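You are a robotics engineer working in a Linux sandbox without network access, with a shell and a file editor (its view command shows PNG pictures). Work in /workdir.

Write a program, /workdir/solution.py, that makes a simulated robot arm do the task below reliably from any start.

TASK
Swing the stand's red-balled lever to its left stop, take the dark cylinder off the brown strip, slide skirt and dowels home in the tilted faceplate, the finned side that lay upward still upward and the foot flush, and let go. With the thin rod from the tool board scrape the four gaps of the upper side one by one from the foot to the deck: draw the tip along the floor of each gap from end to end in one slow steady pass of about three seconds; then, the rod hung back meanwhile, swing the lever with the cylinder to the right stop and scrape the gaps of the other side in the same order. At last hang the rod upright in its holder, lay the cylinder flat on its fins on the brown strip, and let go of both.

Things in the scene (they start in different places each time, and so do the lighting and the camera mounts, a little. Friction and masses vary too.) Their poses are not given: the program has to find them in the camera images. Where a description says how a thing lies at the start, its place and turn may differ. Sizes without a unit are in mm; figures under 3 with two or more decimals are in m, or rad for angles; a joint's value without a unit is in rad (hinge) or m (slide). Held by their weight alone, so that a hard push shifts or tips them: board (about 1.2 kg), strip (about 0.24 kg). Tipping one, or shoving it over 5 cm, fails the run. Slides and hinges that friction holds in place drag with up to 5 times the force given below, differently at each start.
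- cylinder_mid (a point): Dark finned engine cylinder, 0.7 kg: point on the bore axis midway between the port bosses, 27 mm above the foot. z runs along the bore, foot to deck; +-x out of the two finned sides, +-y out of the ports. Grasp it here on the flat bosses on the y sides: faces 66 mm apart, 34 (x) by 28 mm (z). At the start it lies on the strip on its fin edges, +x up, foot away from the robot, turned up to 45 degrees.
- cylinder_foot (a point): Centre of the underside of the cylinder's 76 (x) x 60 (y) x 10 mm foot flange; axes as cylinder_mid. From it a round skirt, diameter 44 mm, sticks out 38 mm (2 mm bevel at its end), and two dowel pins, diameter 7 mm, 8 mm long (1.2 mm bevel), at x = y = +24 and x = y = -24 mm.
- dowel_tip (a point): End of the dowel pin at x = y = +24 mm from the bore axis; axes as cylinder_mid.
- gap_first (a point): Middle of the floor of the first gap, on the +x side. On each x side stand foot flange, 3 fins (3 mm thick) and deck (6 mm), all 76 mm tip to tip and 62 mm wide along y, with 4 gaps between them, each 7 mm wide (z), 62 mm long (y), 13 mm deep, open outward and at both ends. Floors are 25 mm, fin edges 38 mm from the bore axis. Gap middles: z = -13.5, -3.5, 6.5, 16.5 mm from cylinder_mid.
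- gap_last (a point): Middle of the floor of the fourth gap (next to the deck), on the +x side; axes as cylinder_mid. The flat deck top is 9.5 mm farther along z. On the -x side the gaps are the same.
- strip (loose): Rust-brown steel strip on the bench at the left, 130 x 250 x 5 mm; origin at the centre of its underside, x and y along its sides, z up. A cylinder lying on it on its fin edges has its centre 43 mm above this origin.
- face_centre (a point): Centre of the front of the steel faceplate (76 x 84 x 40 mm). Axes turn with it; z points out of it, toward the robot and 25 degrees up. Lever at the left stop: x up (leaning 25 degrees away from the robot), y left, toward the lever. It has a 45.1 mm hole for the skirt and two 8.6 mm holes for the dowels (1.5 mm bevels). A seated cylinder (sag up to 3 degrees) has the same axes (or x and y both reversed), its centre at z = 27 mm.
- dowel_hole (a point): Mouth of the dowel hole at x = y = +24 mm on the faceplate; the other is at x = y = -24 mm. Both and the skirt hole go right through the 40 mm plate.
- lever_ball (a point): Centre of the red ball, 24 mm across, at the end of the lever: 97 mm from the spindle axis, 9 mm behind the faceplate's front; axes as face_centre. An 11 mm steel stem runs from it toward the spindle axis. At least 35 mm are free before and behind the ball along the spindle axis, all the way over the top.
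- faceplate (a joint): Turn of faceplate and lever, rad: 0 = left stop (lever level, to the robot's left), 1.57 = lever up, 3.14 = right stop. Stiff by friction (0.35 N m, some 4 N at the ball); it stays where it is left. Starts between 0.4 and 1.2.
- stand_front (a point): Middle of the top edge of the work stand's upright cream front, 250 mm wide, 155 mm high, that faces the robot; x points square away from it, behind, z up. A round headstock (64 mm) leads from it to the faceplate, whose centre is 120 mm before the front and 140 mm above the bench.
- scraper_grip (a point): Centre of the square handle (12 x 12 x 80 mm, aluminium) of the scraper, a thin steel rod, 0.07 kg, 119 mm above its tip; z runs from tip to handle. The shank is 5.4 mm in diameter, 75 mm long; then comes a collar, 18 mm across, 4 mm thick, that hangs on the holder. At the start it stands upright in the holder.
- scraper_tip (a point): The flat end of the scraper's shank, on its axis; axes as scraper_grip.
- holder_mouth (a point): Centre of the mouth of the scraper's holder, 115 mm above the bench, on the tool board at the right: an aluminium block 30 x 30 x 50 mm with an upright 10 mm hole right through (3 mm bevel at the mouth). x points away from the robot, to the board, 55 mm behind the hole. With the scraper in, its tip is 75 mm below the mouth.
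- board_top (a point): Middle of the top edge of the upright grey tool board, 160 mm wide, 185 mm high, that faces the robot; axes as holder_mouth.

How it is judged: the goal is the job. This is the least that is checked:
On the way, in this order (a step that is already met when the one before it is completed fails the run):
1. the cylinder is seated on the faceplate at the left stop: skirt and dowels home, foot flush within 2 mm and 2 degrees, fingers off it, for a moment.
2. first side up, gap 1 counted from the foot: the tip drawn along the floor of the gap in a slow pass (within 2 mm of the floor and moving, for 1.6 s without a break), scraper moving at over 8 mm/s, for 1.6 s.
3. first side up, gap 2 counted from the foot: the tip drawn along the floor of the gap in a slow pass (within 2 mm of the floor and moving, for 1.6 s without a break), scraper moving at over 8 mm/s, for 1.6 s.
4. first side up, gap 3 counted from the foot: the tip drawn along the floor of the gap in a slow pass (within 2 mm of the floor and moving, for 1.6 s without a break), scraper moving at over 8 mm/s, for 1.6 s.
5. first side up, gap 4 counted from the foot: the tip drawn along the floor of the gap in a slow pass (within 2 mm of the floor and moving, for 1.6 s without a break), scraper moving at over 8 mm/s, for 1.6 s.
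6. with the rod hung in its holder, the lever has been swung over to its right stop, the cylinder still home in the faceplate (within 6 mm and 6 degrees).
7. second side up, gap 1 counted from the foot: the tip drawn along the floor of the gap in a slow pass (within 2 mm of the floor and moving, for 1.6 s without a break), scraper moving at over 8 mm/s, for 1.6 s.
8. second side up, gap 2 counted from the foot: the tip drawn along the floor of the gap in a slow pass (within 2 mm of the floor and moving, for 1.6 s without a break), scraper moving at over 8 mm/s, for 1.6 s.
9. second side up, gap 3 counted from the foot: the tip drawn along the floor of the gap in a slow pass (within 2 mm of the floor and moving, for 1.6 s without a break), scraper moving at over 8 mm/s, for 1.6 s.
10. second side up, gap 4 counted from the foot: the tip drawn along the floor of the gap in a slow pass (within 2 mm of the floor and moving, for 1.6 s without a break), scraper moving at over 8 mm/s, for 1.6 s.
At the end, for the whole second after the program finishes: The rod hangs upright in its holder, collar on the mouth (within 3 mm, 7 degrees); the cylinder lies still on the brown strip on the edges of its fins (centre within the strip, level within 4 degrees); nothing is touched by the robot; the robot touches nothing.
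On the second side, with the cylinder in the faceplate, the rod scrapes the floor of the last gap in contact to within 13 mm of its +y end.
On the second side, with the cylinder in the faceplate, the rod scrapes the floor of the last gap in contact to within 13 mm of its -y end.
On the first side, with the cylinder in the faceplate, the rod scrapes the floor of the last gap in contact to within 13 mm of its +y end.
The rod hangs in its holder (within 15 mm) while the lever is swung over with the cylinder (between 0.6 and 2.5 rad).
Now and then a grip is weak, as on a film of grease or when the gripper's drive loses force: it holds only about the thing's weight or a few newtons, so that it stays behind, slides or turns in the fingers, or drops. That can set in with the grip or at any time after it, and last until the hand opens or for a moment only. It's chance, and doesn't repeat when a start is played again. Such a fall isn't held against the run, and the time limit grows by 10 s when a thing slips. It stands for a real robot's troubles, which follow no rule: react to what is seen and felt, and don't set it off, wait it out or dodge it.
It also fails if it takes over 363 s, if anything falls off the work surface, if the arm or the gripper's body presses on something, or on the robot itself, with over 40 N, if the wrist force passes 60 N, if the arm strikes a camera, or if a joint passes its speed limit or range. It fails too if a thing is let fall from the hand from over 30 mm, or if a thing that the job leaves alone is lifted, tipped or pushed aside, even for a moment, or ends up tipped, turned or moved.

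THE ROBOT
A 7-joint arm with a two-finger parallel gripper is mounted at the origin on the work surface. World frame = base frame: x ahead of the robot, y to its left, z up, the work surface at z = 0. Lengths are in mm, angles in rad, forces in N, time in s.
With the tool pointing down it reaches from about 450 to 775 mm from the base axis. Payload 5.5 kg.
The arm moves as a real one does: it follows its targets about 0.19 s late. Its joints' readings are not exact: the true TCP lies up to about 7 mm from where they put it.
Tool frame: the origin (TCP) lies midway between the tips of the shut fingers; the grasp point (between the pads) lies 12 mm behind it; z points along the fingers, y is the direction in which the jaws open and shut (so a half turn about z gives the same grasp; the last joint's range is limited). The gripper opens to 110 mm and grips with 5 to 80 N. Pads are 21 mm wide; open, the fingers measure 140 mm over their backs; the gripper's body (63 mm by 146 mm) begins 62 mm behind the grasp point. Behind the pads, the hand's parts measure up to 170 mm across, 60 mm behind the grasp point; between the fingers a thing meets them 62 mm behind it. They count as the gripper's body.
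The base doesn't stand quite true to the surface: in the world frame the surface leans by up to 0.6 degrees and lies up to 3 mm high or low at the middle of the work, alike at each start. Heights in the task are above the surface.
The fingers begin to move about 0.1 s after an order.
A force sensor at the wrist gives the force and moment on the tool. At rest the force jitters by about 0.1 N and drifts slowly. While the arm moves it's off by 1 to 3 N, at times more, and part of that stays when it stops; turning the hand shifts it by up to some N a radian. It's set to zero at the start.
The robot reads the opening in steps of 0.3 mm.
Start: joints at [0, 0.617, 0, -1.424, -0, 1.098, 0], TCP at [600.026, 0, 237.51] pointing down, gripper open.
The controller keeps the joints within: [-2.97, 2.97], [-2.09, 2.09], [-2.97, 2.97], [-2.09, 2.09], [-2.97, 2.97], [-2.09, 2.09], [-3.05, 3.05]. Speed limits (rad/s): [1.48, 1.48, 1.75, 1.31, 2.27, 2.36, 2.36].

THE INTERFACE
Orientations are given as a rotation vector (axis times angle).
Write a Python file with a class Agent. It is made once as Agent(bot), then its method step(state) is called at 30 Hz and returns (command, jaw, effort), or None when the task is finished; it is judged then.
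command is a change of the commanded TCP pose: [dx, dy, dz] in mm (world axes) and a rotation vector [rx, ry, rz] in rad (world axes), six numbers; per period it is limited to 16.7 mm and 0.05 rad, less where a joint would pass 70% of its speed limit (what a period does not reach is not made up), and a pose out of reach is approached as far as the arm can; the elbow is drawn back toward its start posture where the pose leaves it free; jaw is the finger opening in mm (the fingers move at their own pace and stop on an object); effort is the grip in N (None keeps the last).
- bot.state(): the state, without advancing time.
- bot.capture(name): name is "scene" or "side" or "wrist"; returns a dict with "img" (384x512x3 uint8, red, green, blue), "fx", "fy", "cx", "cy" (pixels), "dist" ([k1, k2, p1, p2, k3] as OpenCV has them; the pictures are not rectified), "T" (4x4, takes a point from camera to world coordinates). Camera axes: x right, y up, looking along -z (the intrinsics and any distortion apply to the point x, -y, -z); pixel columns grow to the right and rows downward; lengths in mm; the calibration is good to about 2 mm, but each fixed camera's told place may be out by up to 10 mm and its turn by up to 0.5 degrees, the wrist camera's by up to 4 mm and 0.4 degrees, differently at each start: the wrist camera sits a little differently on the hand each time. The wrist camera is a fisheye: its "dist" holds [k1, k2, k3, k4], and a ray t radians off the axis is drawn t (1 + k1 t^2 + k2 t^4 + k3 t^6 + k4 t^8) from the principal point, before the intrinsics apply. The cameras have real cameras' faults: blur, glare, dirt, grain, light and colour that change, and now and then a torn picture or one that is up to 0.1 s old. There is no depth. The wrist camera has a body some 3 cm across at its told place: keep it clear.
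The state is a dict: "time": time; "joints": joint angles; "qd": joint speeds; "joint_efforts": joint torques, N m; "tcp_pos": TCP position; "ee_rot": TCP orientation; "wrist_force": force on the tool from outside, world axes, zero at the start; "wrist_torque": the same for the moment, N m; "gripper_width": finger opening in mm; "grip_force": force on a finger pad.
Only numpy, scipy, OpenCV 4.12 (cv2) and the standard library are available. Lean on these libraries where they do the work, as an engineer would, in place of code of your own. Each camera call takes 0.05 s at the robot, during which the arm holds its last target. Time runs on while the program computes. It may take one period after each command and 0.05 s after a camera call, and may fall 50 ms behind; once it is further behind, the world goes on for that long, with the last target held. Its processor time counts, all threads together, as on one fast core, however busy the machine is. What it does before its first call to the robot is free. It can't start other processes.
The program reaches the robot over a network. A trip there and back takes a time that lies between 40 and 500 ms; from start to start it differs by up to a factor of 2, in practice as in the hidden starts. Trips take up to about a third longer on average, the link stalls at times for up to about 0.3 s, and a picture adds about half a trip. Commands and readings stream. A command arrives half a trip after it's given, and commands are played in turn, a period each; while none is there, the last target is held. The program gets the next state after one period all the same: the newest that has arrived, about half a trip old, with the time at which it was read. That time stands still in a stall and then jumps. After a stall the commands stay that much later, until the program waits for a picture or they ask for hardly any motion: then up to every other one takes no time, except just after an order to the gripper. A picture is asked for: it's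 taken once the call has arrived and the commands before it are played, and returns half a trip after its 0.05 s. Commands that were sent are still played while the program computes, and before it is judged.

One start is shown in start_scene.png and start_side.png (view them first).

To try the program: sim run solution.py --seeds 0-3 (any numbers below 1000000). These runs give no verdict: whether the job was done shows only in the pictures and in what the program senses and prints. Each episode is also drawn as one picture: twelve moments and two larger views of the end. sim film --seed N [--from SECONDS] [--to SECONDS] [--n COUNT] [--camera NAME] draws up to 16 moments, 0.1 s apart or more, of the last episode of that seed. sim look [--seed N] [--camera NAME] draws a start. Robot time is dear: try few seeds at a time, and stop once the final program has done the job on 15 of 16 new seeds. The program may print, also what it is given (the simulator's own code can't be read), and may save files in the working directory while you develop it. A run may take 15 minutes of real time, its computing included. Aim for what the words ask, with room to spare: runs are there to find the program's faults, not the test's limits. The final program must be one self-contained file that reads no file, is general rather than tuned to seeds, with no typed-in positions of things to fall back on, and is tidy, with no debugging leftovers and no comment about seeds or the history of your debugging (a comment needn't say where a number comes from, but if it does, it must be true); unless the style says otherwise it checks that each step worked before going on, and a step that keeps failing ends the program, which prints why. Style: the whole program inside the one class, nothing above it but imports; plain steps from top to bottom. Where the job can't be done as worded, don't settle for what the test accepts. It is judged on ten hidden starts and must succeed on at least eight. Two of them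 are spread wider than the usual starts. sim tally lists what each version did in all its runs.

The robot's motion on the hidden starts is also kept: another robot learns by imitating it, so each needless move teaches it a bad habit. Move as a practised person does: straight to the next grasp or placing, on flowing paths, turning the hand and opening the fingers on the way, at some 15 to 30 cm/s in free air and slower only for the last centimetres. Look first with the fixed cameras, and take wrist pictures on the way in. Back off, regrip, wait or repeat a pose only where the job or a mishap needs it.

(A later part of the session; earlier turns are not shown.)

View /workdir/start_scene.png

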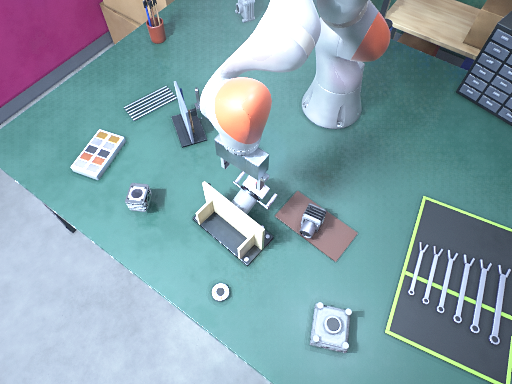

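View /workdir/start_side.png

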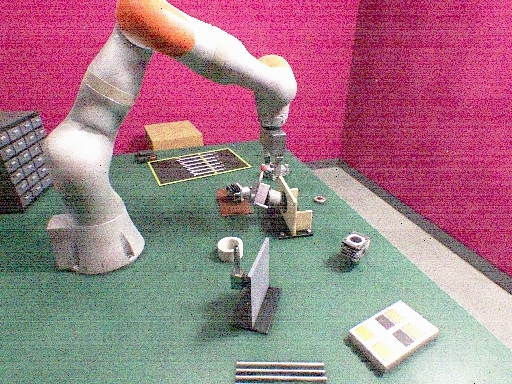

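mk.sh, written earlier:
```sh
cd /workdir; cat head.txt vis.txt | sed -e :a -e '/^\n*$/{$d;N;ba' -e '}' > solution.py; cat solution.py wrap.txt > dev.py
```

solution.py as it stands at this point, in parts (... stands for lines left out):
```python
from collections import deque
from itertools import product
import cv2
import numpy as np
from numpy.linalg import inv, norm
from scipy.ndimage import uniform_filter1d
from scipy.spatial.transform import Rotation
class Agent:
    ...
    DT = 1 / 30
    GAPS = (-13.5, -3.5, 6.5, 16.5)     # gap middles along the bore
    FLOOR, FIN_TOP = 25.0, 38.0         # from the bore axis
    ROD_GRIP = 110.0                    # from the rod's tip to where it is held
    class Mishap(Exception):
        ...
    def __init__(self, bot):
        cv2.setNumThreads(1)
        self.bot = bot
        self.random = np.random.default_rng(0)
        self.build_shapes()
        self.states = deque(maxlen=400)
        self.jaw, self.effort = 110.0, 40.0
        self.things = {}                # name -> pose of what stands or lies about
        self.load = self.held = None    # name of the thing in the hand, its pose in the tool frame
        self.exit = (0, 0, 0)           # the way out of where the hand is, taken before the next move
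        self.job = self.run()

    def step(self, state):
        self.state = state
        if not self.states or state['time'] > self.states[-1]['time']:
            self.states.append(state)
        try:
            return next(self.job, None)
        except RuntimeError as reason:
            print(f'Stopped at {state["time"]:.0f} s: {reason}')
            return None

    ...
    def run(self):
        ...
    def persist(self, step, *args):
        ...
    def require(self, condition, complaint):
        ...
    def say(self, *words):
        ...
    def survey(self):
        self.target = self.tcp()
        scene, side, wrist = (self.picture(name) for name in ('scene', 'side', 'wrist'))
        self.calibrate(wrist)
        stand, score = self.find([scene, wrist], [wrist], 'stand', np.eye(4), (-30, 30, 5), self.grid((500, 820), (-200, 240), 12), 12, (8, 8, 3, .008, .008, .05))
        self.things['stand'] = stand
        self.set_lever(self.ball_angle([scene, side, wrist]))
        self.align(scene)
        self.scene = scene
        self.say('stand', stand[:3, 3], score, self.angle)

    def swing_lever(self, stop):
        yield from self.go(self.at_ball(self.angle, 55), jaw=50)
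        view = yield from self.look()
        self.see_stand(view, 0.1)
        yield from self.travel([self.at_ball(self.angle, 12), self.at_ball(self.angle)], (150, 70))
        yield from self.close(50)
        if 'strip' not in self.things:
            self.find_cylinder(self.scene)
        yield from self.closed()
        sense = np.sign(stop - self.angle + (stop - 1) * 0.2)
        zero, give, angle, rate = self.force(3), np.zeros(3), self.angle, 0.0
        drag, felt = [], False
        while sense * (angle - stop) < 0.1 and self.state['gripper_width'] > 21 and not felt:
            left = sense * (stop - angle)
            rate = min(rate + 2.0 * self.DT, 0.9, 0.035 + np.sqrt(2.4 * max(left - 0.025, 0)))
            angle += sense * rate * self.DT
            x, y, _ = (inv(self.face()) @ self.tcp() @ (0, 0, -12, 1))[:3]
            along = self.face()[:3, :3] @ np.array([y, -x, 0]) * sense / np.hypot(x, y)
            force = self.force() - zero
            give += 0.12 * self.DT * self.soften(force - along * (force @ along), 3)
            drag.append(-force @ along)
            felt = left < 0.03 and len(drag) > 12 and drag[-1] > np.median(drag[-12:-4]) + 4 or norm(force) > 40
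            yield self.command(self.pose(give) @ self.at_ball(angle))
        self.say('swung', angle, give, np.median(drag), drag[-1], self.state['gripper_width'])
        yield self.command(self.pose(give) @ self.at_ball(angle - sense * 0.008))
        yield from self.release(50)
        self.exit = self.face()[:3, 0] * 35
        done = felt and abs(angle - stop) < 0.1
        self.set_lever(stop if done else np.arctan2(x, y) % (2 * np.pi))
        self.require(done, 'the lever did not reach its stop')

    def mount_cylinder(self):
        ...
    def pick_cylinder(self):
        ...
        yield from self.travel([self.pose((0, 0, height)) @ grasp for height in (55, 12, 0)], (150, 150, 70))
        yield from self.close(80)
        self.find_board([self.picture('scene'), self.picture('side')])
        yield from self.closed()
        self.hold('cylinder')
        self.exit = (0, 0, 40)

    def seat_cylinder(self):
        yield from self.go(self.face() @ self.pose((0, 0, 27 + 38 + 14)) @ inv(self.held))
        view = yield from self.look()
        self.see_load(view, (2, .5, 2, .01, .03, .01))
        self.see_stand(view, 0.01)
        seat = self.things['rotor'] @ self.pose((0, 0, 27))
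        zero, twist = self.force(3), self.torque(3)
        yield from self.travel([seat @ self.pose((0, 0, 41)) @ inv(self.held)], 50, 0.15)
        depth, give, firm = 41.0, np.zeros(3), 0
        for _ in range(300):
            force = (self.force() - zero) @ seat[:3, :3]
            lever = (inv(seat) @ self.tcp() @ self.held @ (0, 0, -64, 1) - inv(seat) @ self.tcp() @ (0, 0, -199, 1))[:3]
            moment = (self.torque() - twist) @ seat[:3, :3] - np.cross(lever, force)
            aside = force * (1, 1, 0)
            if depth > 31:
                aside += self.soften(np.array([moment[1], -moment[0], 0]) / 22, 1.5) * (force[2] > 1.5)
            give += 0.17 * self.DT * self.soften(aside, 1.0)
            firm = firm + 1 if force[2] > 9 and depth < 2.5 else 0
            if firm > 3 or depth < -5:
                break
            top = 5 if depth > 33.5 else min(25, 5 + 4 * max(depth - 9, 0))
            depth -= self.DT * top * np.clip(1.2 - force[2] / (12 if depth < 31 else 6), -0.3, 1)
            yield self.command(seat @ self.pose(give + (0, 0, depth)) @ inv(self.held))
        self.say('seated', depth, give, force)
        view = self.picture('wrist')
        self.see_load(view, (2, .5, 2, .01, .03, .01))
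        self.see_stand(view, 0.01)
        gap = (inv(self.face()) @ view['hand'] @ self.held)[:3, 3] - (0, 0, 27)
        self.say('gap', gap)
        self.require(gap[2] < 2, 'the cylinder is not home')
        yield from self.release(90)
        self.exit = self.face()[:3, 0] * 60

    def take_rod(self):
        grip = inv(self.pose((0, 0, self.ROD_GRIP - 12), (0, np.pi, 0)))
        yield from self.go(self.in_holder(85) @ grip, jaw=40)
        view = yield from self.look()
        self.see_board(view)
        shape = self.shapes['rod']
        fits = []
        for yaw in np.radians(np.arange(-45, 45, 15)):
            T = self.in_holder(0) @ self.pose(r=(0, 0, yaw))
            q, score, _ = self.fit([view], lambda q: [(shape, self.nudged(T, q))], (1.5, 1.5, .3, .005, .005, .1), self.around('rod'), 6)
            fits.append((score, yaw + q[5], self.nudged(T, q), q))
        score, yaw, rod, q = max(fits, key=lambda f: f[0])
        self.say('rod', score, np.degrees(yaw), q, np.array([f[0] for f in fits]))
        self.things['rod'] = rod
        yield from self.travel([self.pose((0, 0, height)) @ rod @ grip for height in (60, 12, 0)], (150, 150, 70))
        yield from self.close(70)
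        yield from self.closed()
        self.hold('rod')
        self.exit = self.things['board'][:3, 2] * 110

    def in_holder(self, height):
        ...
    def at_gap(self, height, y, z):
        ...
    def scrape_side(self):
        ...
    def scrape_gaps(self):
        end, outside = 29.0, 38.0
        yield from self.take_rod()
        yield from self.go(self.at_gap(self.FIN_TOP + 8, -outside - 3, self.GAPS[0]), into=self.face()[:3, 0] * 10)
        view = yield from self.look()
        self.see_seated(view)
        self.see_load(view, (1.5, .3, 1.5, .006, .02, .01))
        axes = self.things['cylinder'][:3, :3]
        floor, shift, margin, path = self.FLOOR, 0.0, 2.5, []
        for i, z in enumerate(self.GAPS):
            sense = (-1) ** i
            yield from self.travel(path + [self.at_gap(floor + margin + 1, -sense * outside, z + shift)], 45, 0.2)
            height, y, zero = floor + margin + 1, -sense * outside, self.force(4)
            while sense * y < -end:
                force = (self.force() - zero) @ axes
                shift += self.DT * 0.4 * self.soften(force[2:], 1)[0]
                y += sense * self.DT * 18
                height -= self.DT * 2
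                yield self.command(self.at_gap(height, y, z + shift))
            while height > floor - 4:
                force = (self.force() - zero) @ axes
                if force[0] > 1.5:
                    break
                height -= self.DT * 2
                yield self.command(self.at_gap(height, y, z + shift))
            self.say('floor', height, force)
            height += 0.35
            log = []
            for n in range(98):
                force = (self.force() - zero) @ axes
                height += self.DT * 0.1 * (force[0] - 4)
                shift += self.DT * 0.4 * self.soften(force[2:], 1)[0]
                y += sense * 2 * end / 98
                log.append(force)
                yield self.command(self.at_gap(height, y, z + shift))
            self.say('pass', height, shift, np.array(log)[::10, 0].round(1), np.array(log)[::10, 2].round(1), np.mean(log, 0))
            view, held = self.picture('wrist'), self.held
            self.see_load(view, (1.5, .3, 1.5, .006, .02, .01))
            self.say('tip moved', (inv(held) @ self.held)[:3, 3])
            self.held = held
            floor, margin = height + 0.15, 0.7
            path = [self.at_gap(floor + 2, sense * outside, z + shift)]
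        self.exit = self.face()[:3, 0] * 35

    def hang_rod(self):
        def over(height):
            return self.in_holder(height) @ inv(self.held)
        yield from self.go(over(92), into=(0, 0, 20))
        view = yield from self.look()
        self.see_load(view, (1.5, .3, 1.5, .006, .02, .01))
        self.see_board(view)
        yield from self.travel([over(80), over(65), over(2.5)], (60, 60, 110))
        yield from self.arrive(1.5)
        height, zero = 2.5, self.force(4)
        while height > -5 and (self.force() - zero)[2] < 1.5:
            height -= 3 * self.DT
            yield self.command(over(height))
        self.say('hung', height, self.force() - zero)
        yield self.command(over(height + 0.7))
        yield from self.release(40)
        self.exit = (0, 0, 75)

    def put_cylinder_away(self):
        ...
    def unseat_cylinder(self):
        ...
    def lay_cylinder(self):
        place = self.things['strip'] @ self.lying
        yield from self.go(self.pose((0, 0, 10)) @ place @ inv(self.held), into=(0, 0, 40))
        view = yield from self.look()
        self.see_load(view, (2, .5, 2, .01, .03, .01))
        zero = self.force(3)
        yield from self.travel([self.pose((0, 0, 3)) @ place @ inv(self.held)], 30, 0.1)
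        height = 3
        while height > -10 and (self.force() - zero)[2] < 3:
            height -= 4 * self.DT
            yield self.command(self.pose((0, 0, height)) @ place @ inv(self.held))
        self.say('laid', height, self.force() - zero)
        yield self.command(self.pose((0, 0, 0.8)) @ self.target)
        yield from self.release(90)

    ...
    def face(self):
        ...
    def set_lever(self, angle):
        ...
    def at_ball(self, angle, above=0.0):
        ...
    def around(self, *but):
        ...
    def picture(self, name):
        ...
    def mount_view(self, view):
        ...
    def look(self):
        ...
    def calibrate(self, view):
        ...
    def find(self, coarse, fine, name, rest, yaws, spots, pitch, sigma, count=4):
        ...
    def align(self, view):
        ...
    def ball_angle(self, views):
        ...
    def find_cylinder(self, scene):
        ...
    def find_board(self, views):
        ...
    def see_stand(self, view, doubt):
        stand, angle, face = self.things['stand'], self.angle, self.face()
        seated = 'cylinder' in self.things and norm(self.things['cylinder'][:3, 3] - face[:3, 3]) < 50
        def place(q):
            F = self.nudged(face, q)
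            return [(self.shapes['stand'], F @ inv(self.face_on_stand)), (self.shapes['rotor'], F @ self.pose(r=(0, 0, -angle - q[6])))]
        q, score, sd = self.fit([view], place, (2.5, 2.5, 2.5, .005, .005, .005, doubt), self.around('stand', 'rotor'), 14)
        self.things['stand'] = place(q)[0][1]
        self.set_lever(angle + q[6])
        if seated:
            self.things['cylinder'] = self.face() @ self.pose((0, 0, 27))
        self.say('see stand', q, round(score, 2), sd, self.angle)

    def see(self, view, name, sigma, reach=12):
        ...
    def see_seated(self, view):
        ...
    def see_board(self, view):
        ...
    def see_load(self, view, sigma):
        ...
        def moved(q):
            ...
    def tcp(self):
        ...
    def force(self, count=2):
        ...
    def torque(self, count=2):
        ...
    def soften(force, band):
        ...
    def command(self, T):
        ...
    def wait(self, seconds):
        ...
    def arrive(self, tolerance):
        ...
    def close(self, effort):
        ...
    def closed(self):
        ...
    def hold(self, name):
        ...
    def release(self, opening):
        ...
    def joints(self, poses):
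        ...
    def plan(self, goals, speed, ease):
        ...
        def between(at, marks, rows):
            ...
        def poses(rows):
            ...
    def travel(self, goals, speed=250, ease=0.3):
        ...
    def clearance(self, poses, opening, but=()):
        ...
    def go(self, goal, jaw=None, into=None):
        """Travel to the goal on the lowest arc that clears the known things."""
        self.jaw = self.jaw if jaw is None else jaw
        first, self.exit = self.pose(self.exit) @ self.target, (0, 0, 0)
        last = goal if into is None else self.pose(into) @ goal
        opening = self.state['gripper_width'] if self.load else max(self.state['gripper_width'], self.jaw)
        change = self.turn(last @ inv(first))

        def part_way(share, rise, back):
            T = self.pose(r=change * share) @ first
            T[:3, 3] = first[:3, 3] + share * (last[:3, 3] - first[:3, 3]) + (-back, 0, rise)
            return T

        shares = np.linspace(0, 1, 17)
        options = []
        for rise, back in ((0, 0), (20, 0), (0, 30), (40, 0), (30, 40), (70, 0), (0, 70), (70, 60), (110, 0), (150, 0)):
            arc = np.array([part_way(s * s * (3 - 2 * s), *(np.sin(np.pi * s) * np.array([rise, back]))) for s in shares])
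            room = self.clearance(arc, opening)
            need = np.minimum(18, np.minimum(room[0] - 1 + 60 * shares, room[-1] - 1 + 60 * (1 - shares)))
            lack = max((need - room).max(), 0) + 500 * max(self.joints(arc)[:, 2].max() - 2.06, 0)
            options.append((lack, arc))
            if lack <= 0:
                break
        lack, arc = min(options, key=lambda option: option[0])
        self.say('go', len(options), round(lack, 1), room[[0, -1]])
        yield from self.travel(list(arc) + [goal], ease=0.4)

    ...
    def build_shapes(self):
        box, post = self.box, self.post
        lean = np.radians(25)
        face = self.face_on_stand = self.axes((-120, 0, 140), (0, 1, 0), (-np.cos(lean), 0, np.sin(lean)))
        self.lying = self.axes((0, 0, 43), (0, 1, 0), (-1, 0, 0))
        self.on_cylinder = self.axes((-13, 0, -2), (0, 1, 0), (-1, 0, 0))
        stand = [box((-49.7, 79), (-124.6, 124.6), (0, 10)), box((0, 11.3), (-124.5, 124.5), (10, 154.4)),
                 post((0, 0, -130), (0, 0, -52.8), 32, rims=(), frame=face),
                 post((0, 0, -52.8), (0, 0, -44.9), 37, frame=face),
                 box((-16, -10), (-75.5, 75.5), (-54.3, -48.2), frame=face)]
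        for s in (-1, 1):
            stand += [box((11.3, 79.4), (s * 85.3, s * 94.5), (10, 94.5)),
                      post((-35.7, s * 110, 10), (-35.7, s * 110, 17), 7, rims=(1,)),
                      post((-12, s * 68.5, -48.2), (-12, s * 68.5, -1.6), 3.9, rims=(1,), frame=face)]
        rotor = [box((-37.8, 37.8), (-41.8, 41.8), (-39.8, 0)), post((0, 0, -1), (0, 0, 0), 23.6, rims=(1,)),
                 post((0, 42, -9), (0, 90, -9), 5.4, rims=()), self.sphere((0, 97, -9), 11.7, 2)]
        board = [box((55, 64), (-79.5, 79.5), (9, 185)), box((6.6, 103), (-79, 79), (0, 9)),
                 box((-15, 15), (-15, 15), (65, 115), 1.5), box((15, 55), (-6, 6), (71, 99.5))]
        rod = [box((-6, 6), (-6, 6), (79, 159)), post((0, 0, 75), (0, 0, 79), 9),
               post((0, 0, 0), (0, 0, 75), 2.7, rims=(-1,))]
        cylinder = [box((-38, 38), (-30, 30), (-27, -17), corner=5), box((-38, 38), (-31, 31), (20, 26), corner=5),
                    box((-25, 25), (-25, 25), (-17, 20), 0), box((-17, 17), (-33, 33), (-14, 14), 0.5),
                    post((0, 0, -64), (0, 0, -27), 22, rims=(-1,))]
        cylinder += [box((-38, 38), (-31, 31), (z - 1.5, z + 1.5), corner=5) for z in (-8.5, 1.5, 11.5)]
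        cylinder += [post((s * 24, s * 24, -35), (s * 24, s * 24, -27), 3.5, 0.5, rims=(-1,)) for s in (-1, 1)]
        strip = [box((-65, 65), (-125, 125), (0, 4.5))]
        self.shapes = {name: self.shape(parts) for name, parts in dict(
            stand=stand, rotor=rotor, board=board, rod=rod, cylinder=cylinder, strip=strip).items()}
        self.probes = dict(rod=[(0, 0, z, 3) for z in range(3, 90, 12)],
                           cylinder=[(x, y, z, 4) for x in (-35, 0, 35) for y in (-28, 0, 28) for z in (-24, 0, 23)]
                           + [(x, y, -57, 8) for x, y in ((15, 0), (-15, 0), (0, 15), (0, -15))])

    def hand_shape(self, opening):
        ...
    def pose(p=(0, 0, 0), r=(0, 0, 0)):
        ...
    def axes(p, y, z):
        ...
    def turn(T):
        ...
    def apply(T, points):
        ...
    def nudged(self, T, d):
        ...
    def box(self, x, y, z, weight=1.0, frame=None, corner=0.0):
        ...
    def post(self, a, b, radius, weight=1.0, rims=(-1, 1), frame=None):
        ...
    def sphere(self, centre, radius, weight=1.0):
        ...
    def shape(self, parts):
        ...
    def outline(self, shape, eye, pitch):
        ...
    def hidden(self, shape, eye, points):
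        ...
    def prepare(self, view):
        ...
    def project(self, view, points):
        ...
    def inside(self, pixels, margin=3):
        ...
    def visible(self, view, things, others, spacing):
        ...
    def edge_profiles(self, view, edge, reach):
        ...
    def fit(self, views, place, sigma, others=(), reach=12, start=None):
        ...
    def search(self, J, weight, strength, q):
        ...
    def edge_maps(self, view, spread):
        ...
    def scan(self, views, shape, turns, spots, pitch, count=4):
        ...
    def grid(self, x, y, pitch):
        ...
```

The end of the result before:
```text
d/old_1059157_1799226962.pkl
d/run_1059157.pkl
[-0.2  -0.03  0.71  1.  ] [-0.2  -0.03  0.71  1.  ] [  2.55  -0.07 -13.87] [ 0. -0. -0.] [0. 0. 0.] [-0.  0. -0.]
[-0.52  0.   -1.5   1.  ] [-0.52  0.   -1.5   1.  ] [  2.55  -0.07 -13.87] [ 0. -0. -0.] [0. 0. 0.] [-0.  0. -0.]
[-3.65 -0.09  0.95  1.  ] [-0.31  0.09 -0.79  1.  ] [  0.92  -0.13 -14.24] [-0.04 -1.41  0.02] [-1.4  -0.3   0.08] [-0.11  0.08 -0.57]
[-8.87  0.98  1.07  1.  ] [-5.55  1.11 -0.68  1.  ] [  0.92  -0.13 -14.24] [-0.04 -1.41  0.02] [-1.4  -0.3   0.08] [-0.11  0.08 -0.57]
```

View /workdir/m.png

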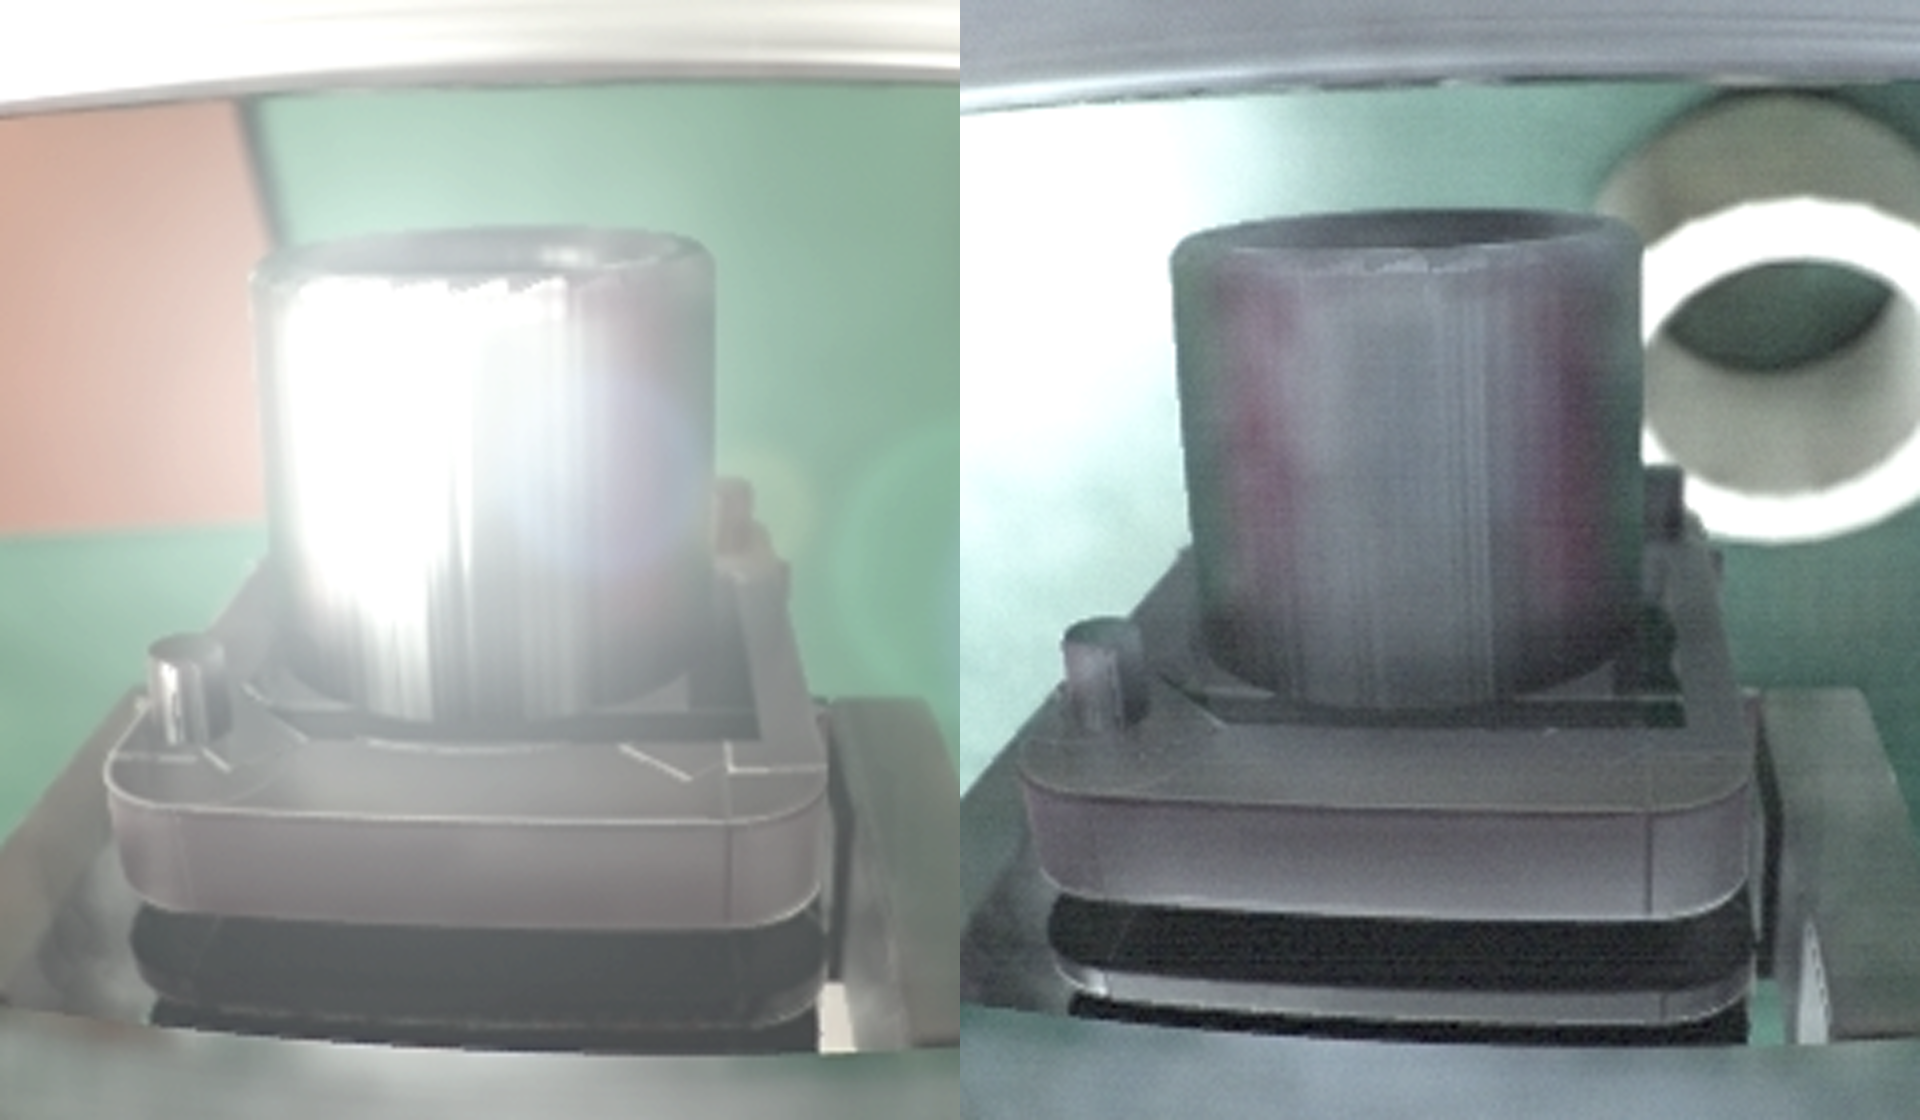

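```bash
cd /workdir; python3 - <<'E'
s=open('head.txt').read()
def rep(a,b,n=1):
    global s
    assert s.count(a)>=1,a
    s=s.replace(a,b)
a=s.index("    def seat_cylinder(");b=s.index("    def take_rod(")
s=s[:a]+'''    def seat_cylinder(self):
        yield from self.go(self.face() @ self.pose((0, 0, 27 + 38 + 14)) @ inv(self.held))
        view = yield from self.look()
        self.see_load(view, (.7, .2, .7, .004, .006, .004))
        self.see_stand(view, 0.003)
        seat = self.things['rotor'] @ self.pose((0, 0, 27))
        yield from self.travel([seat @ self.pose((0, 0, 41)) @ inv(self.held)], 50, 0.15)
        zero, twist, touched = self.force(6), self.torque(6), False
        depth, give, firm, blocked, roll = 41.0, np.zeros(3), 0, 0.0, 0.0
        for _ in range(400):
            touched = touched or depth < 33 or depth < 40 and norm(self.torque() - twist) > 120
            if not touched:
                zero, twist = zero + 0.15 * (self.force(8) - zero), twist + 0.15 * (self.torque(8) - twist)
            force = (self.force() - zero) @ seat[:3, :3]
            lever = self.tcp()[:3, :3] @ (self.apply(self.held, (0, 0, -65)) + (0, 0, 199)) @ seat[:3, :3]
            moment = (self.torque() - twist) @ seat[:3, :3] - np.cross(lever, force)
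            if depth > 32 and force[2] > 3:
                away = np.array([moment[1], -moment[0], 0])
                give += 1.3 * self.dt * away / max(norm(away), 12 * force[2])
            else:
                give += 0.17 * self.dt * self.soften(force * (1, 1, 0), 1.0)
            if 3.5 < depth < 10 and force[2] > 6:
                blocked += self.dt
                roll = 0.012 * blocked * np.sin(2.5 * blocked)
            firm = firm + 1 if force[2] > 8 and depth < 2.5 else 0
            if firm > 1 or depth < -5 or blocked > 5:
                break
            top = 5 if depth > 33.5 else min(25, 5 + 4 * max(depth - 9, 0))
            speed = top if force[2] < (1.5 if depth > 32 else 4) else 0.15 * ((7 if depth > 32 else 12) - force[2])
            depth -= self.dt * speed
            yield self.command(seat @ self.pose(give + (0, 0, depth), (0, 0, roll)) @ inv(self.held))
        self.say('seated', depth, give, force, blocked)
        yield self.command(self.pose(seat[:3, 2] * 0.7) @ self.target)
        view = self.picture('wrist')
        view['robot'] = view['robot'][:1]
        self.things['cylinder'] = seat
        self.see_seated(view)
        gap = (inv(self.face()) @ self.things.pop('cylinder'))[:3, 3] - (0, 0, 27)
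        self.say('gap', gap)
        self.require(gap[2] < 2, 'the cylinder is not home')
        yield from self.release(90)
        self.exit = self.face()[:3, 0] * 60

'''+s[b:]
rep("""        self.state = state
        if not self.states or state['time'] > self.states[-1]['time']:
            self.states.append(state)
""","""        self.state = state
        self.stale += 1
        if not self.states or state['time'] > self.states[-1]['time']:
            self.states.append(state)
            self.stale = 0
        self.dt = self.DT if self.stale < 2 else 0.0    # feeling one's way pauses while the link stalls
""")
rep("        self.jaw, self.effort = 110.0, 40.0","        self.stale = 0\n        self.jaw, self.effort = 110.0, 40.0")
rep("        self.jaw = self.jaw if jaw is None else jaw\n","        jaw, start, way_out = self.jaw if jaw is None else jaw, self.target[:3, 3], norm(self.exit)\n")
rep("max(self.state['gripper_width'], self.jaw)","jaw")
rep("        yield from self.travel(list(arc) + [goal], ease=0.4)","""        for T in self.plan(list(arc) + [goal], 250, 0.4):
            if norm(self.state['tcp_pos'] - start) > way_out:
                self.jaw = jaw
            yield self.command(T)
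        self.jaw = jaw""")
rep("""        self.set_lever(self.ball_angle([scene, side, wrist]))
        self.align(scene)
""","""        self.align(scene)
        self.align(side)
        self.set_lever(self.ball_angle([scene, side, wrist]))
""")
rep("""        self.see_stand(view, 0.1)
""","""        self.set_lever(self.ball_angle([view]))
        self.see_stand(view, 0.05)
""")
rep("corner=5","corner=8")
rep("post((0, 0, -64), (0, 0, -27), 22, rims=(-1,))]","post((0, 0, -63), (0, 0, -27), 22, rims=()), post((0, 0, -65), (0, 0, -63), 20.3, rims=(-1,))]")
rep("(2.5, 2.5, 2.5, .005, .005, .005, doubt)","(2, 2, 2, .003, .003, .003, doubt)")
rep("height -= self.DT * 2\n                yield self.command(self.at_gap(height, y, z + shift))\n            self.say","height -= self.dt * 2\n                yield self.command(self.at_gap(height, y, z + shift))\n            self.say")
rep("height -= 3 * self.DT","height -= 3 * self.dt");rep("height -= 4 * self.DT","height -= 4 * self.dt")
rep("angle += sense * rate * self.DT","angle += sense * rate * (self.DT if left > 0.1 else self.dt)")
open('head.txt','w').write(s)
E
sh mk.sh; time sim run dev.py --seeds 0-3
```

```text
seed 0: ran (109.03 s, 0.69 s of it while the program computed)
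  peaks (forces smoothed over 0.04 s; joint_speed as a share of its limit): {'wrist_N': 43.98, 'joint_speed': 0.52}
  printed:
    tag 1041105
       0.5 stand [586.478  43.008  -1.387] 0.667 1.08
       0.5 go 1 0 [81.484 32.167]
       3.0 see stand [ 2.486 -0.665  0.099  0.002 -0.003 -0.    -0.041] 0.67 [0.486 0.24  0.178 0.001 0.002 0.002 0.007] 1.079
       4.1 strip [427.195 335.34   -0.001] 0.643 [418.608 330.891  43.012] 0.505
       6.8 swung -0.003 [ 0.022 -0.333 -0.046] 8.804 15.454 22.62
       7.1 go 1 0 [31.711 39.599]
       9.8 cylinder [-0.577 -4.655  1.417] 0.843
       9.8 see strip [ 2.373 -2.582  1.249  0.    -0.     0.012] 0.75 [0.159 0.625 0.792 0.004 0.004 0.002]
      11.6 board [ 457.778 -177.603   -0.314] 0.629 [ -97.742 -236.158   -1.513]
      11.9 gripped 65.772 79.977 [  2.   0. -13.]
      11.9 go 3 0 [90.084 14.25 ]
      14.0 see load [-0.175 -0.053 -0.803 -0.    -0.001  0.001] 0.75 [0.189 0.142 0.387 0.004 0.004 0.003]
      14.0 see stand [ 0.82   1.684  0.224  0.001 -0.004 -0.     0.   ] 0.62 [0.533 0.197 0.082 0.002 0.002 0.003 0.003] 0.0
      20.6 seated -1.162 [-1.025 -1.121  0.   ] [ 2.95  -0.32  12.251] 0.0
      20.8 see stand [-1.54  -0.988 -0.5   -0.001  0.001  0.    -0.009] 0.4 [0.29  0.186 0.098 0.002 0.002 0.003 0.008] -0.008
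      20.8 see cylinder [ 0.089 -0.035  0.969  0.    -0.006 -0.001] 0.69 [0.627 0.591 0.773 0.008 0.013 0.011]
      20.8 gap [ 0.089 -0.035  0.969]
      21.0 go 2 0 [ 7.914 29.004]
      23.4 see board [ 1.385  2.527 -0.638  0.003 -0.004 -0.004] 0.83 [0.325 0.365 0.954 0.003 0.003 0.004]
      23.4 rod 0.598 -45.614 [ 0.673  0.13  -0.019 -0.     0.002 -0.011] [0.598 0.554 0.549 0.572 0.54  0.54 ]
      25.5 gripped 11.484 69.991 [ 0.  0. 98.]
      25.5 go 1 0 [35.231 20.885]
      27.8 see stand [ 0.863 -0.474  0.296  0.002 -0.001 -0.002  0.007] 0.65 [0.77  0.373 0.373 0.002 0.002 0.003 0.014] -0.002
      27.8 see cylinder [ 0.03   0.072  1.289  0.    -0.012  0.001] 0.71 [0.69  0.6   0.443 0.009 0.011 0.015]
      27.8 see load [ 0.85  -0.171  0.232 -0.001  0.001  0.001] 0.7 [0.685 0.208 1.276 0.004 0.012 0.01 ]
      31.7 floor 22.367 [ 1.552  0.038 -0.106]
      35.0 pass 23.142 0.0 [1.6 3.4 3.8 5.6 6.  6.6 6.6 6.3 5.5 5. ] [-0.1 -0.  -0.1  0.4  0.6  0.2  0.3  0.7  0.1  0.5] [ 5.302 -1.093  0.296]
      35.1 see load [ 0.192 -0.112  0.342 -0.001 -0.004  0.001] 0.65 [0.662 0.208 1.28  0.004 0.013 0.01 ]
      35.1 tip moved [ 0.265  0.026 -0.345]
      37.0 floor 22.792 [1.673 0.046 0.458]
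      40.2 pass 22.669 0.111 [1.7 2.9 2.2 3.4 2.7 2.7 2.8 2.3 2.2 1.8] [0.5 0.9 0.7 1.2 1.1 1.2 0.7 1.3 0.9 0.6] [2.553 0.28  0.99 ]
      40.4 see load [ 0.225 -0.095  0.245 -0.001 -0.004  0.001] 0.71 [0.667 0.206 1.265 0.004 0.011 0.01 ]
      40.4 tip moved [ 0.168  0.038 -0.247]
      42.4 floor 21.919 [ 1.713 -0.028  0.746]
      45.7 pass 22.437 0.721 [1.7 3.5 4.  4.3 4.7 5.1 4.5 4.8 5.2 4.8] [0.7 1.4 1.6 1.8 2.  1.7 1.7 1.4 1.1 0.9] [ 4.512 -0.951  1.449]
      46.0 see load [ 0.223 -0.1    0.256 -0.001 -0.005  0.001] 0.65 [0.668 0.206 1.294 0.004 0.015 0.01 ]
      46.0 tip moved [ 0.284 -0.013 -0.259]
      47.9 floor 21.953 [1.6   0.142 0.613]
      51.1 pass 21.907 0.807 [1.6 3.3 3.  2.8 2.9 3.3 2.8 2.6 1.9 2.5] [0.6 0.7 0.9 0.9 1.3 1.1 0.9 1.1 1.1 1.2] [2.789 0.691 0.959]
      51.4 see load [ 0.139 -0.06   0.116 -0.001 -0.006  0.001] 0.65 [0.663 0.207 1.281 0.004 0.012 0.01 ]
      51.4 tip moved [ 0.527  0.039 -0.119]
      51.4 go 1 0 [19.408 37.25 ]
      53.3 see load [ 0.138 -0.002  0.111 -0.002 -0.005  0.   ] 0.69 [0.657 0.2   1.263 0.004 0.011 0.01 ]
      53.3 see board [ 0.256 -0.184 -0.098  0.001 -0.001  0.002] 0.81 [0.338 0.374 0.947 0.003 0.003 0.004]
      56.0 hung -1.0 [-0.528  0.286  3.775]
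      56.4 go 2 0 [25.509 35.679]
      58.8 see stand [ 0.08  -0.568  0.062  0.001 -0.001 -0.001  0.033] 0.76 [0.402 0.191 0.158 0.002 0.002 0.003 0.007] -0.007
      66.5 swung 3.198 [-0.564 -1.538  0.716] 11.479 16.883 22.62
      66.9 go 4 0 [12.758 29.944]
      68.7 see board [-0.029  0.071  0.384  0.001 -0.001  0.001] 0.84 [0.332 0.366 0.962 0.003 0.003 0.004]
      68.7 rod 0.567 -0.191 [ 0.754  0.164 -0.022 -0.     0.002 -0.003] [0.42  0.447 0.536 0.567 0.465 0.446]
      70.4 gripped 11.484 69.997 [ 0.  0. 98.]
      70.4 go 1 0 [35.228 20.889]
      72.5 see stand [ 0.183  0.157  0.153  0.001 -0.    -0.002  0.011] 0.69 [0.711 0.332 0.324 0.002 0.002 0.002 0.011] 3.153
      72.5 see cylinder [-0.02   0.044  0.199 -0.001 -0.004 -0.001] 0.7 [0.693 0.627 0.41  0.009 0.01  0.015]
      72.5 see load [ 0.874 -0.153  0.14  -0.001 -0.001  0.001] 0.69 [0.691 0.211 1.278 0.004 0.012 0.01 ]
      76.0 floor 22.833 [ 1.986 -0.052  0.562]
      79.2 pass 23.551 0.104 [2.  3.9 4.2 5.1 6.1 5.8 6.2 5.9 4.7 4.1] [0.6 0.6 1.  1.  1.4 1.2 0.7 1.  1.3 0.9] [ 5.125 -1.227  0.993]
      79.7 see load [ 0.193 -0.109  0.331 -0.001 -0.004  0.001] 0.63 [0.67  0.209 1.297 0.004 0.016 0.01 ]
      79.7 tip moved [ 0.236 -0.004 -0.333]
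      81.5 floor 23.134 [1.521 0.034 0.606]
      84.8 pass 23.124 0.291 [1.5 2.7 2.4 3.4 3.2 3.7 3.5 3.  2.3 2.1] [0.6 1.  1.1 1.1 1.  0.9 1.5 1.1 1.1 1.4] [2.896 0.584 1.1  ]
      85.0 see load [ 0.172 -0.11   0.326 -0.002 -0.003  0.001] 0.71 [0.659 0.203 1.272 0.004 0.011 0.01 ]
      85.0 tip moved [ 0.143  0.087 -0.328]
      86.9 floor 22.574 [1.531 0.255 0.921]
      90.1 pass 22.791 1.156 [1.5 3.2 3.3 3.8 3.9 4.2 4.2 3.9 3.2 3.1] [0.9 1.7 2.2 1.7 1.4 2.3 1.8 2.  1.9 1.1] [ 3.593 -0.727  1.661]
      90.3 see load [ 0.169 -0.111  0.28  -0.001 -0.003  0.001] 0.67 [0.667 0.205 1.289 0.004 0.015 0.01 ]
      90.3 tip moved [ 0.163 -0.043 -0.282]
      92.4 floor 22.241 [1.894 0.521 1.334]
      95.7 pass 22.046 1.845 [1.9 2.9 2.2 1.8 2.4 2.6 2.6 2.2 2.3 1.7] [1.3 1.8 1.8 1.6 1.5 1.7 1.5 1.1 1.5 1.6] [2.333 0.738 1.526]
      95.9 see load [ 0.119 -0.059  0.155 -0.001 -0.004  0.001] 0.68 [0.661 0.209 1.278 0.004 0.011 0.01 ]
      95.9 tip moved [ 0.37   0.034 -0.157]
      95.9 go 1 0 [19.389 37.249]
      97.8 see load [ 0.089 -0.005  0.163 -0.002 -0.003  0.   ] 0.7 [0.664 0.2   1.265 0.004 0.011 0.01 ]
      97.8 see board [-0.105 -0.007  0.114  0.001  0.001  0.   ] 0.82 [0.335 0.376 0.975 0.003 0.003 0.004]
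     100.6 hung -1.3 [-0.572  0.72   4.248]
     100.9 go 1 0 [26.971 29.791]
     103.3 see stand [-1.049  0.635  0.079  0.001  0.002 -0.    -0.014] 0.65 [0.475 0.201 0.118 0.002 0.002 0.003 0.009] 3.139
     103.3 see cylinder [-0.28  -0.163  1.038  0.001 -0.015 -0.003] 0.9 [0.616 0.441 0.561 0.008 0.011 0.012]
     104.9 gripped 65.772 79.979 [  2.  -0. -13.]
     106.0 out [ 0.374 -0.025  0.814]
     106.0 go 2 0 [ 25.81  124.491]
     106.1 MISHAP put_cylinder_away the cylinder is lost
    Stopped at 107 s: put_cylinder_away keeps failing: the cylinder is lost
seed 1: ran (6.58 s, 0.39 s of it while the program computed)
  peaks (forces smoothed over 0.04 s; joint_speed as a share of its limit): {'wrist_N': 21.29, 'joint_speed': 0.5}
  printed:
    numpy/_core/fromnumeric.py:3860: RuntimeWarning: Mean of empty slice.
      return _methods._mean(a, axis=axis, dtype=dtype,
    numpy/_core/_methods.py:144: RuntimeWarning: invalid value encountered in scalar divide
      ret = ret.dtype.type(ret / rcount)
    tag 1045688
       0.7 stand [615.29  -43.567  -0.312] 0.729 0.46
       0.7 go 1 0 [79.452 32.309]
       3.0 see stand [ 0.877  0.594  0.113 -0.002 -0.002 -0.001  0.011] 0.62 [0.416 0.28  0.196 0.002 0.002 0.003 0.018] 0.051
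       4.7 strip [565.539 347.155   0.   ] 0.679 [529.973 367.974  43.047] 0.7
    Traceback (most recent call last):
      File "/workdir/dev.py", line 976, in step
        try: r = Base.step(s, st)
                 ~~~~~~~~~^^^^^^^
      File "/workdir/dev.py", line 47, in step
        return next(self.job, None)
      File "/workdir/dev.py", line 56, in run
        yield from self.persist(self.swing_lever, 0.0)
      File "/workdir/dev.py", line 69, in persist
        return (yield from step(*args))
                ^^^^^^^^^^^^^^^^^^^^^^
      File "/workdir/dev.py", line 124, in swing_lever
        self.say('swung', angle, give, np.median(drag), drag[-1], self.state['gripper_width'])
                                                        ~~~~^^^^
    IndexError: list index out of range
seed 2: stopped at 4.25 s: the arm or the gripper's body pressed on something with over 40 N (gripper body/arm wrist3 on faceplate_c37) (4.25 s, 0.26 s of it while the program computed)
  peaks (forces smoothed over 0.04 s; joint_speed as a share of its limit): {'wrist_N': 48.13, 'joint_speed': 0.52}
  printed:
    tag 1059157
       0.6 stand [589.93   24.895  -1.229] 0.703 0.9
       0.6 go 1 0 [82.011 31.712]
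       3.0 see stand [ 1.366  0.054  0.86  -0.001 -0.002 -0.002 -0.012] 0.63 [0.464 0.302 0.205 0.002 0.002 0.003 0.017] -0.072
seed 3: ran (112.21 s, 0.68 s of it while the program computed)
  peaks (forces smoothed over 0.04 s; joint_speed as a share of its limit): {'wrist_N': 30.91, 'joint_speed': 0.57}
  printed:
    tag 1059680
       0.5 stand [663.723 -30.114  -0.081] 0.74 0.44
       0.5 go 1 0 [59.055 32.411]
       2.9 see stand [ 1.11  -0.253  0.679  0.    -0.005 -0.001 -0.115] 0.74 [0.343 0.241 0.149 0.002 0.002 0.002 0.008] 0.505
       3.9 strip [524.706 297.177  -0.001] 0.819 [506.202 282.988  42.983] 0.634
       5.7 swung 0.005 [-0.016 -0.336 -0.009] 11.041 17.003 22.62
       6.0 go 1 0 [31.915 39.599]
       8.4 cylinder [-20.274   4.042   1.577] 0.852
       8.4 see strip [ 0.096  4.212  3.222  0.001 -0.    -0.002] 0.93 [0.147 0.343 0.458 0.004 0.004 0.002]
      10.2 board [ 532.535 -251.016    0.622] 0.829 [-140.141 -215.549   -0.025]
      10.4 gripped 65.772 79.966 [  2.  -0. -13.]
      10.4 go 3 0 [135.434  14.25 ]
      12.8 see load [-1.357 -0.031  1.198 -0.     0.006  0.   ] 0.33 [0.255 0.156 0.417 0.004 0.006 0.003]
      12.8 see stand [-0.625 -0.018 -0.467  0.002  0.001 -0.     0.   ] 0.5 [0.324 0.178 0.112 0.002 0.002 0.003 0.003] 0.0
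      21.4 seated 0.947 [0.816 0.032 0.   ] [-0.783 -0.348  8.64 ] 0.0
      21.6 see stand [-2.044 -0.062  0.119  0.    -0.     0.    -0.008] 0.44 [0.231 0.154 0.101 0.002 0.002 0.003 0.008] -0.007
      21.6 see cylinder [ 0.086 -0.033  1.381  0.001 -0.007 -0.001] 0.32 [0.644 0.494 0.732 0.008 0.013 0.013]
      21.6 gap [ 0.086 -0.033  1.381]
      21.9 go 2 0 [ 9.813 28.676]
      24.2 see board [ 1.223  0.454 -1.805  0.003  0.002  0.   ] 0.76 [0.297 0.498 1.21  0.004 0.002 0.003]
      24.2 rod 0.694 -31.502 [-0.315 -0.702  0.008  0.001 -0.001 -0.026] [0.652 0.694 0.654 0.684 0.65  0.642]
      26.1 gripped 14.616 70.0 [-0. -0. 98.]
      26.1 go 1 0 [35.258 20.884]
      28.2 see stand [ 1.91   0.188  0.015 -0.001 -0.002 -0.001 -0.001] 0.73 [0.697 0.38  0.391 0.002 0.002 0.002 0.01 ] -0.008
      28.2 see cylinder [-0.038 -0.09   2.69  -0.001 -0.014 -0.001] 0.78 [0.687 0.591 0.467 0.009 0.012 0.014]
      28.2 see load [ 0.309 -0.113  0.246 -0.001 -0.003  0.001] 0.59 [0.671 0.209 1.299 0.004 0.013 0.01 ]
      32.0 floor 22.3 [ 1.79  -0.156  0.059]
      35.3 pass 22.703 0.0 [1.8 3.1 3.7 4.2 4.8 4.8 5.  4.5 4.3 3.9] [ 0.1  0.1 -0.1  0.4  0.3 -0.1  0.1 -0.2  0.   0. ] [ 4.162 -0.941  0.142]
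      35.5 see load [ 0.052 -0.085  0.236 -0.002 -0.008  0.   ] 0.58 [0.674 0.203 1.311 0.005 0.016 0.01 ]
      35.5 tip moved [ 0.852  0.169 -0.234]
      37.4 floor 22.086 [ 1.535 -0.385  0.176]
      40.7 pass 22.278 0.0 [1.5 2.9 3.2 3.5 4.  4.2 4.1 3.8 3.6 3. ] [0.2 0.4 0.5 0.6 0.2 0.6 0.4 0.9 0.6 0.4] [3.517 0.194 0.459]
      40.8 see load [ 0.207 -0.081  0.221 -0.001 -0.003  0.   ] 0.64 [0.661 0.204 1.289 0.004 0.013 0.01 ]
      40.8 tip moved [ 0.072  0.047 -0.221]
      42.8 floor 21.662 [1.664 0.38  0.125]
      46.0 pass 22.098 0.0 [1.7 3.3 3.8 4.4 4.5 4.8 4.9 4.7 4.6 4.1] [0.1 0.3 0.4 0.5 0.2 0.2 0.3 0.2 0.1 0.3] [ 4.265 -0.501  0.266]
      46.2 see load [ 0.909  0.005 -0.398 -0.003 -0.002 -0.   ] 0.64 [0.679 0.203 1.305 0.004 0.012 0.01 ]
      46.2 tip moved [-0.636  0.301  0.4  ]
      48.2 floor 21.481 [1.777 0.005 0.526]
      51.4 pass 21.705 0.0 [1.8 3.3 3.3 3.7 4.2 3.7 4.  4.  4.  3.5] [0.5 0.3 0.2 0.2 0.5 0.3 0.4 0.7 0.5 0.7] [3.614 0.54  0.438]
      51.6 see load [ 0.223 -0.078  0.187 -0.002 -0.001  0.   ] 0.66 [0.672 0.202 1.283 0.004 0.013 0.01 ]
      51.6 tip moved [-0.106  0.13  -0.187]
      51.6 go 2 0 [19.195 37.25 ]
      53.5 see load [ 0.077 -0.091  0.398 -0.002 -0.002  0.001] 0.73 [0.647 0.192 1.279 0.004 0.012 0.01 ]
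      53.5 see board [ 0.116  0.114 -0.69   0.002  0.     0.002] 0.77 [0.305 0.457 1.029 0.004 0.002 0.003]
      56.1 hung -0.6 [-0.48   0.2    2.236]
      56.4 go 2 0 [25.946 35.655]
      58.8 see stand [ 0.844 -0.199  0.185 -0.    -0.003 -0.001  0.042] 0.75 [0.388 0.209 0.149 0.002 0.002 0.002 0.007] 0.002
      66.4 swung 3.2 [ 0.07  -1.966  2.212] 12.797 16.307 22.62
      66.7 go 4 0 [13.436 29.634]
      68.4 see board [ 0.015  0.261 -0.091  0.002  0.    -0.   ] 0.76 [0.294 0.441 1.105 0.004 0.002 0.003]
      68.4 rod 0.715 -29.745 [ 0.072  0.598 -0.007 -0.001  0.     0.004] [0.633 0.715 0.663 0.614 0.592 0.57 ]
      70.2 gripped 11.832 69.997 [-0.  0. 98.]
      70.2 go 1 0 [35.243 20.889]
      72.4 see stand [-0.07   0.115  0.303 -0.001  0.001 -0.001 -0.003] 0.74 [0.651 0.337 0.336 0.002 0.002 0.002 0.011] 3.138
      72.4 see cylinder [-0.054 -0.044  0.329 -0.001 -0.003 -0.001] 0.88 [0.686 0.565 0.389 0.008 0.01  0.014]
      72.4 see load [ 0.445 -0.006 -0.16  -0.001 -0.002  0.   ] 0.63 [0.662 0.212 1.296 0.004 0.011 0.01 ]
      76.5 floor 21.633 [1.962 0.117 0.424]
      79.8 pass 22.084 0.03 [2.  3.3 3.1 4.2 5.3 4.9 4.9 5.6 4.2 3.4] [0.4 0.4 0.3 0.8 0.8 0.9 1.2 1.  1.  1. ] [ 4.308 -0.642  0.788]
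      80.0 see load [ 1.355 -0.028 -0.441 -0.003 -0.003  0.   ] 0.56 [0.725 0.231 1.321 0.004 0.015 0.01 ]
      80.0 tip moved [-1.012  0.288  0.443]
      81.9 floor 21.534 [ 1.549 -0.213  0.271]
      85.1 pass 21.756 0.183 [1.5 3.1 2.9 4.1 3.9 4.2 4.  4.2 4.  3.6] [0.3 0.9 0.9 1.3 0.7 1.  1.5 0.9 0.9 1.2] [3.61  0.413 1.037]
      85.5 see load [ 0.095 -0.03   0.037  0.     0.003  0.   ] 0.71 [0.649 0.206 1.271 0.004 0.011 0.01 ]
      85.5 tip moved [-0.378 -0.059 -0.035]
      87.4 floor 21.206 [ 1.882 -0.63   0.348]
      90.7 pass 21.412 0.675 [1.9 3.3 3.2 3.6 4.2 3.8 3.9 3.6 3.3 3.3] [0.3 1.4 1.1 1.8 1.5 1.3 1.4 1.2 1.4 1.3] [ 3.558 -1.11   1.361]
      90.9 see load [ 0.191 -0.038  0.121 -0.001 -0.002  0.   ] 0.67 [0.664 0.207 1.304 0.004 0.015 0.01 ]
      90.9 tip moved [ 0.081  0.106 -0.121]
      92.8 floor 20.796 [ 1.506 -0.186  0.634]
      96.1 pass 20.702 1.29 [1.5 2.2 2.1 3.1 3.2 3.2 3.2 2.9 2.6 3. ] [0.6 1.1 1.9 1.8 1.9 1.7 1.6 1.6 1.5 1.3] [2.642 0.276 1.462]
      96.4 see load [ 0.187 -0.034  0.003  0.     0.     0.   ] 0.69 [0.65  0.216 1.274 0.004 0.011 0.01 ]
      96.4 tip moved [-0.238 -0.051 -0.002]
      96.4 go 2 0 [18.11  37.249]
      98.2 see load [ 0.198 -0.062  0.165 -0.002 -0.003  0.   ] 0.76 [0.639 0.208 1.267 0.004 0.011 0.01 ]
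      98.2 see board [-0.091 -0.004  0.338  0.001  0.     0.001] 0.78 [0.301 0.445 1.06  0.004 0.002 0.003]
     101.0 hung -1.1 [-0.658  0.147  2.478]
     101.3 go 1 0 [29.03  29.791]
     103.7 see stand [-1.384  0.118 -0.431 -0.001  0.001 -0.001 -0.008] 0.7 [0.479 0.172 0.113 0.002 0.002 0.003 0.007] 3.13
     103.7 see cylinder [-0.155 -0.289  1.828  0.002 -0.019 -0.004] 0.9 [0.615 0.441 0.563 0.008 0.011 0.013]
     105.2 gripped 65.772 79.995 [  2.   0. -13.]
     106.3 out [ 0.144 -0.001  0.313]
     106.3 go 3 0 [ 26.547 161.589]
     108.8 see load [-0.272 -0.278 -0.456 -0.002  0.011  0.   ] 0.73 [0.19  0.227 0.516 0.008 0.007 0.005]
     109.8 laid 1.0 [-0.453 -0.727  6.376]
seed 0 drawn, picture: /workdir/pics/film_36_0.png
seed 1 drawn, picture: /workdir/pics/film_36_1.png
seed 2 drawn, picture: /workdir/pics/film_36_2.png
seed 3 drawn, picture: /workdir/pics/film_36_3.png
4 run

real	2m57.722s
user	0m0.035s
sys	0m0.000s
```

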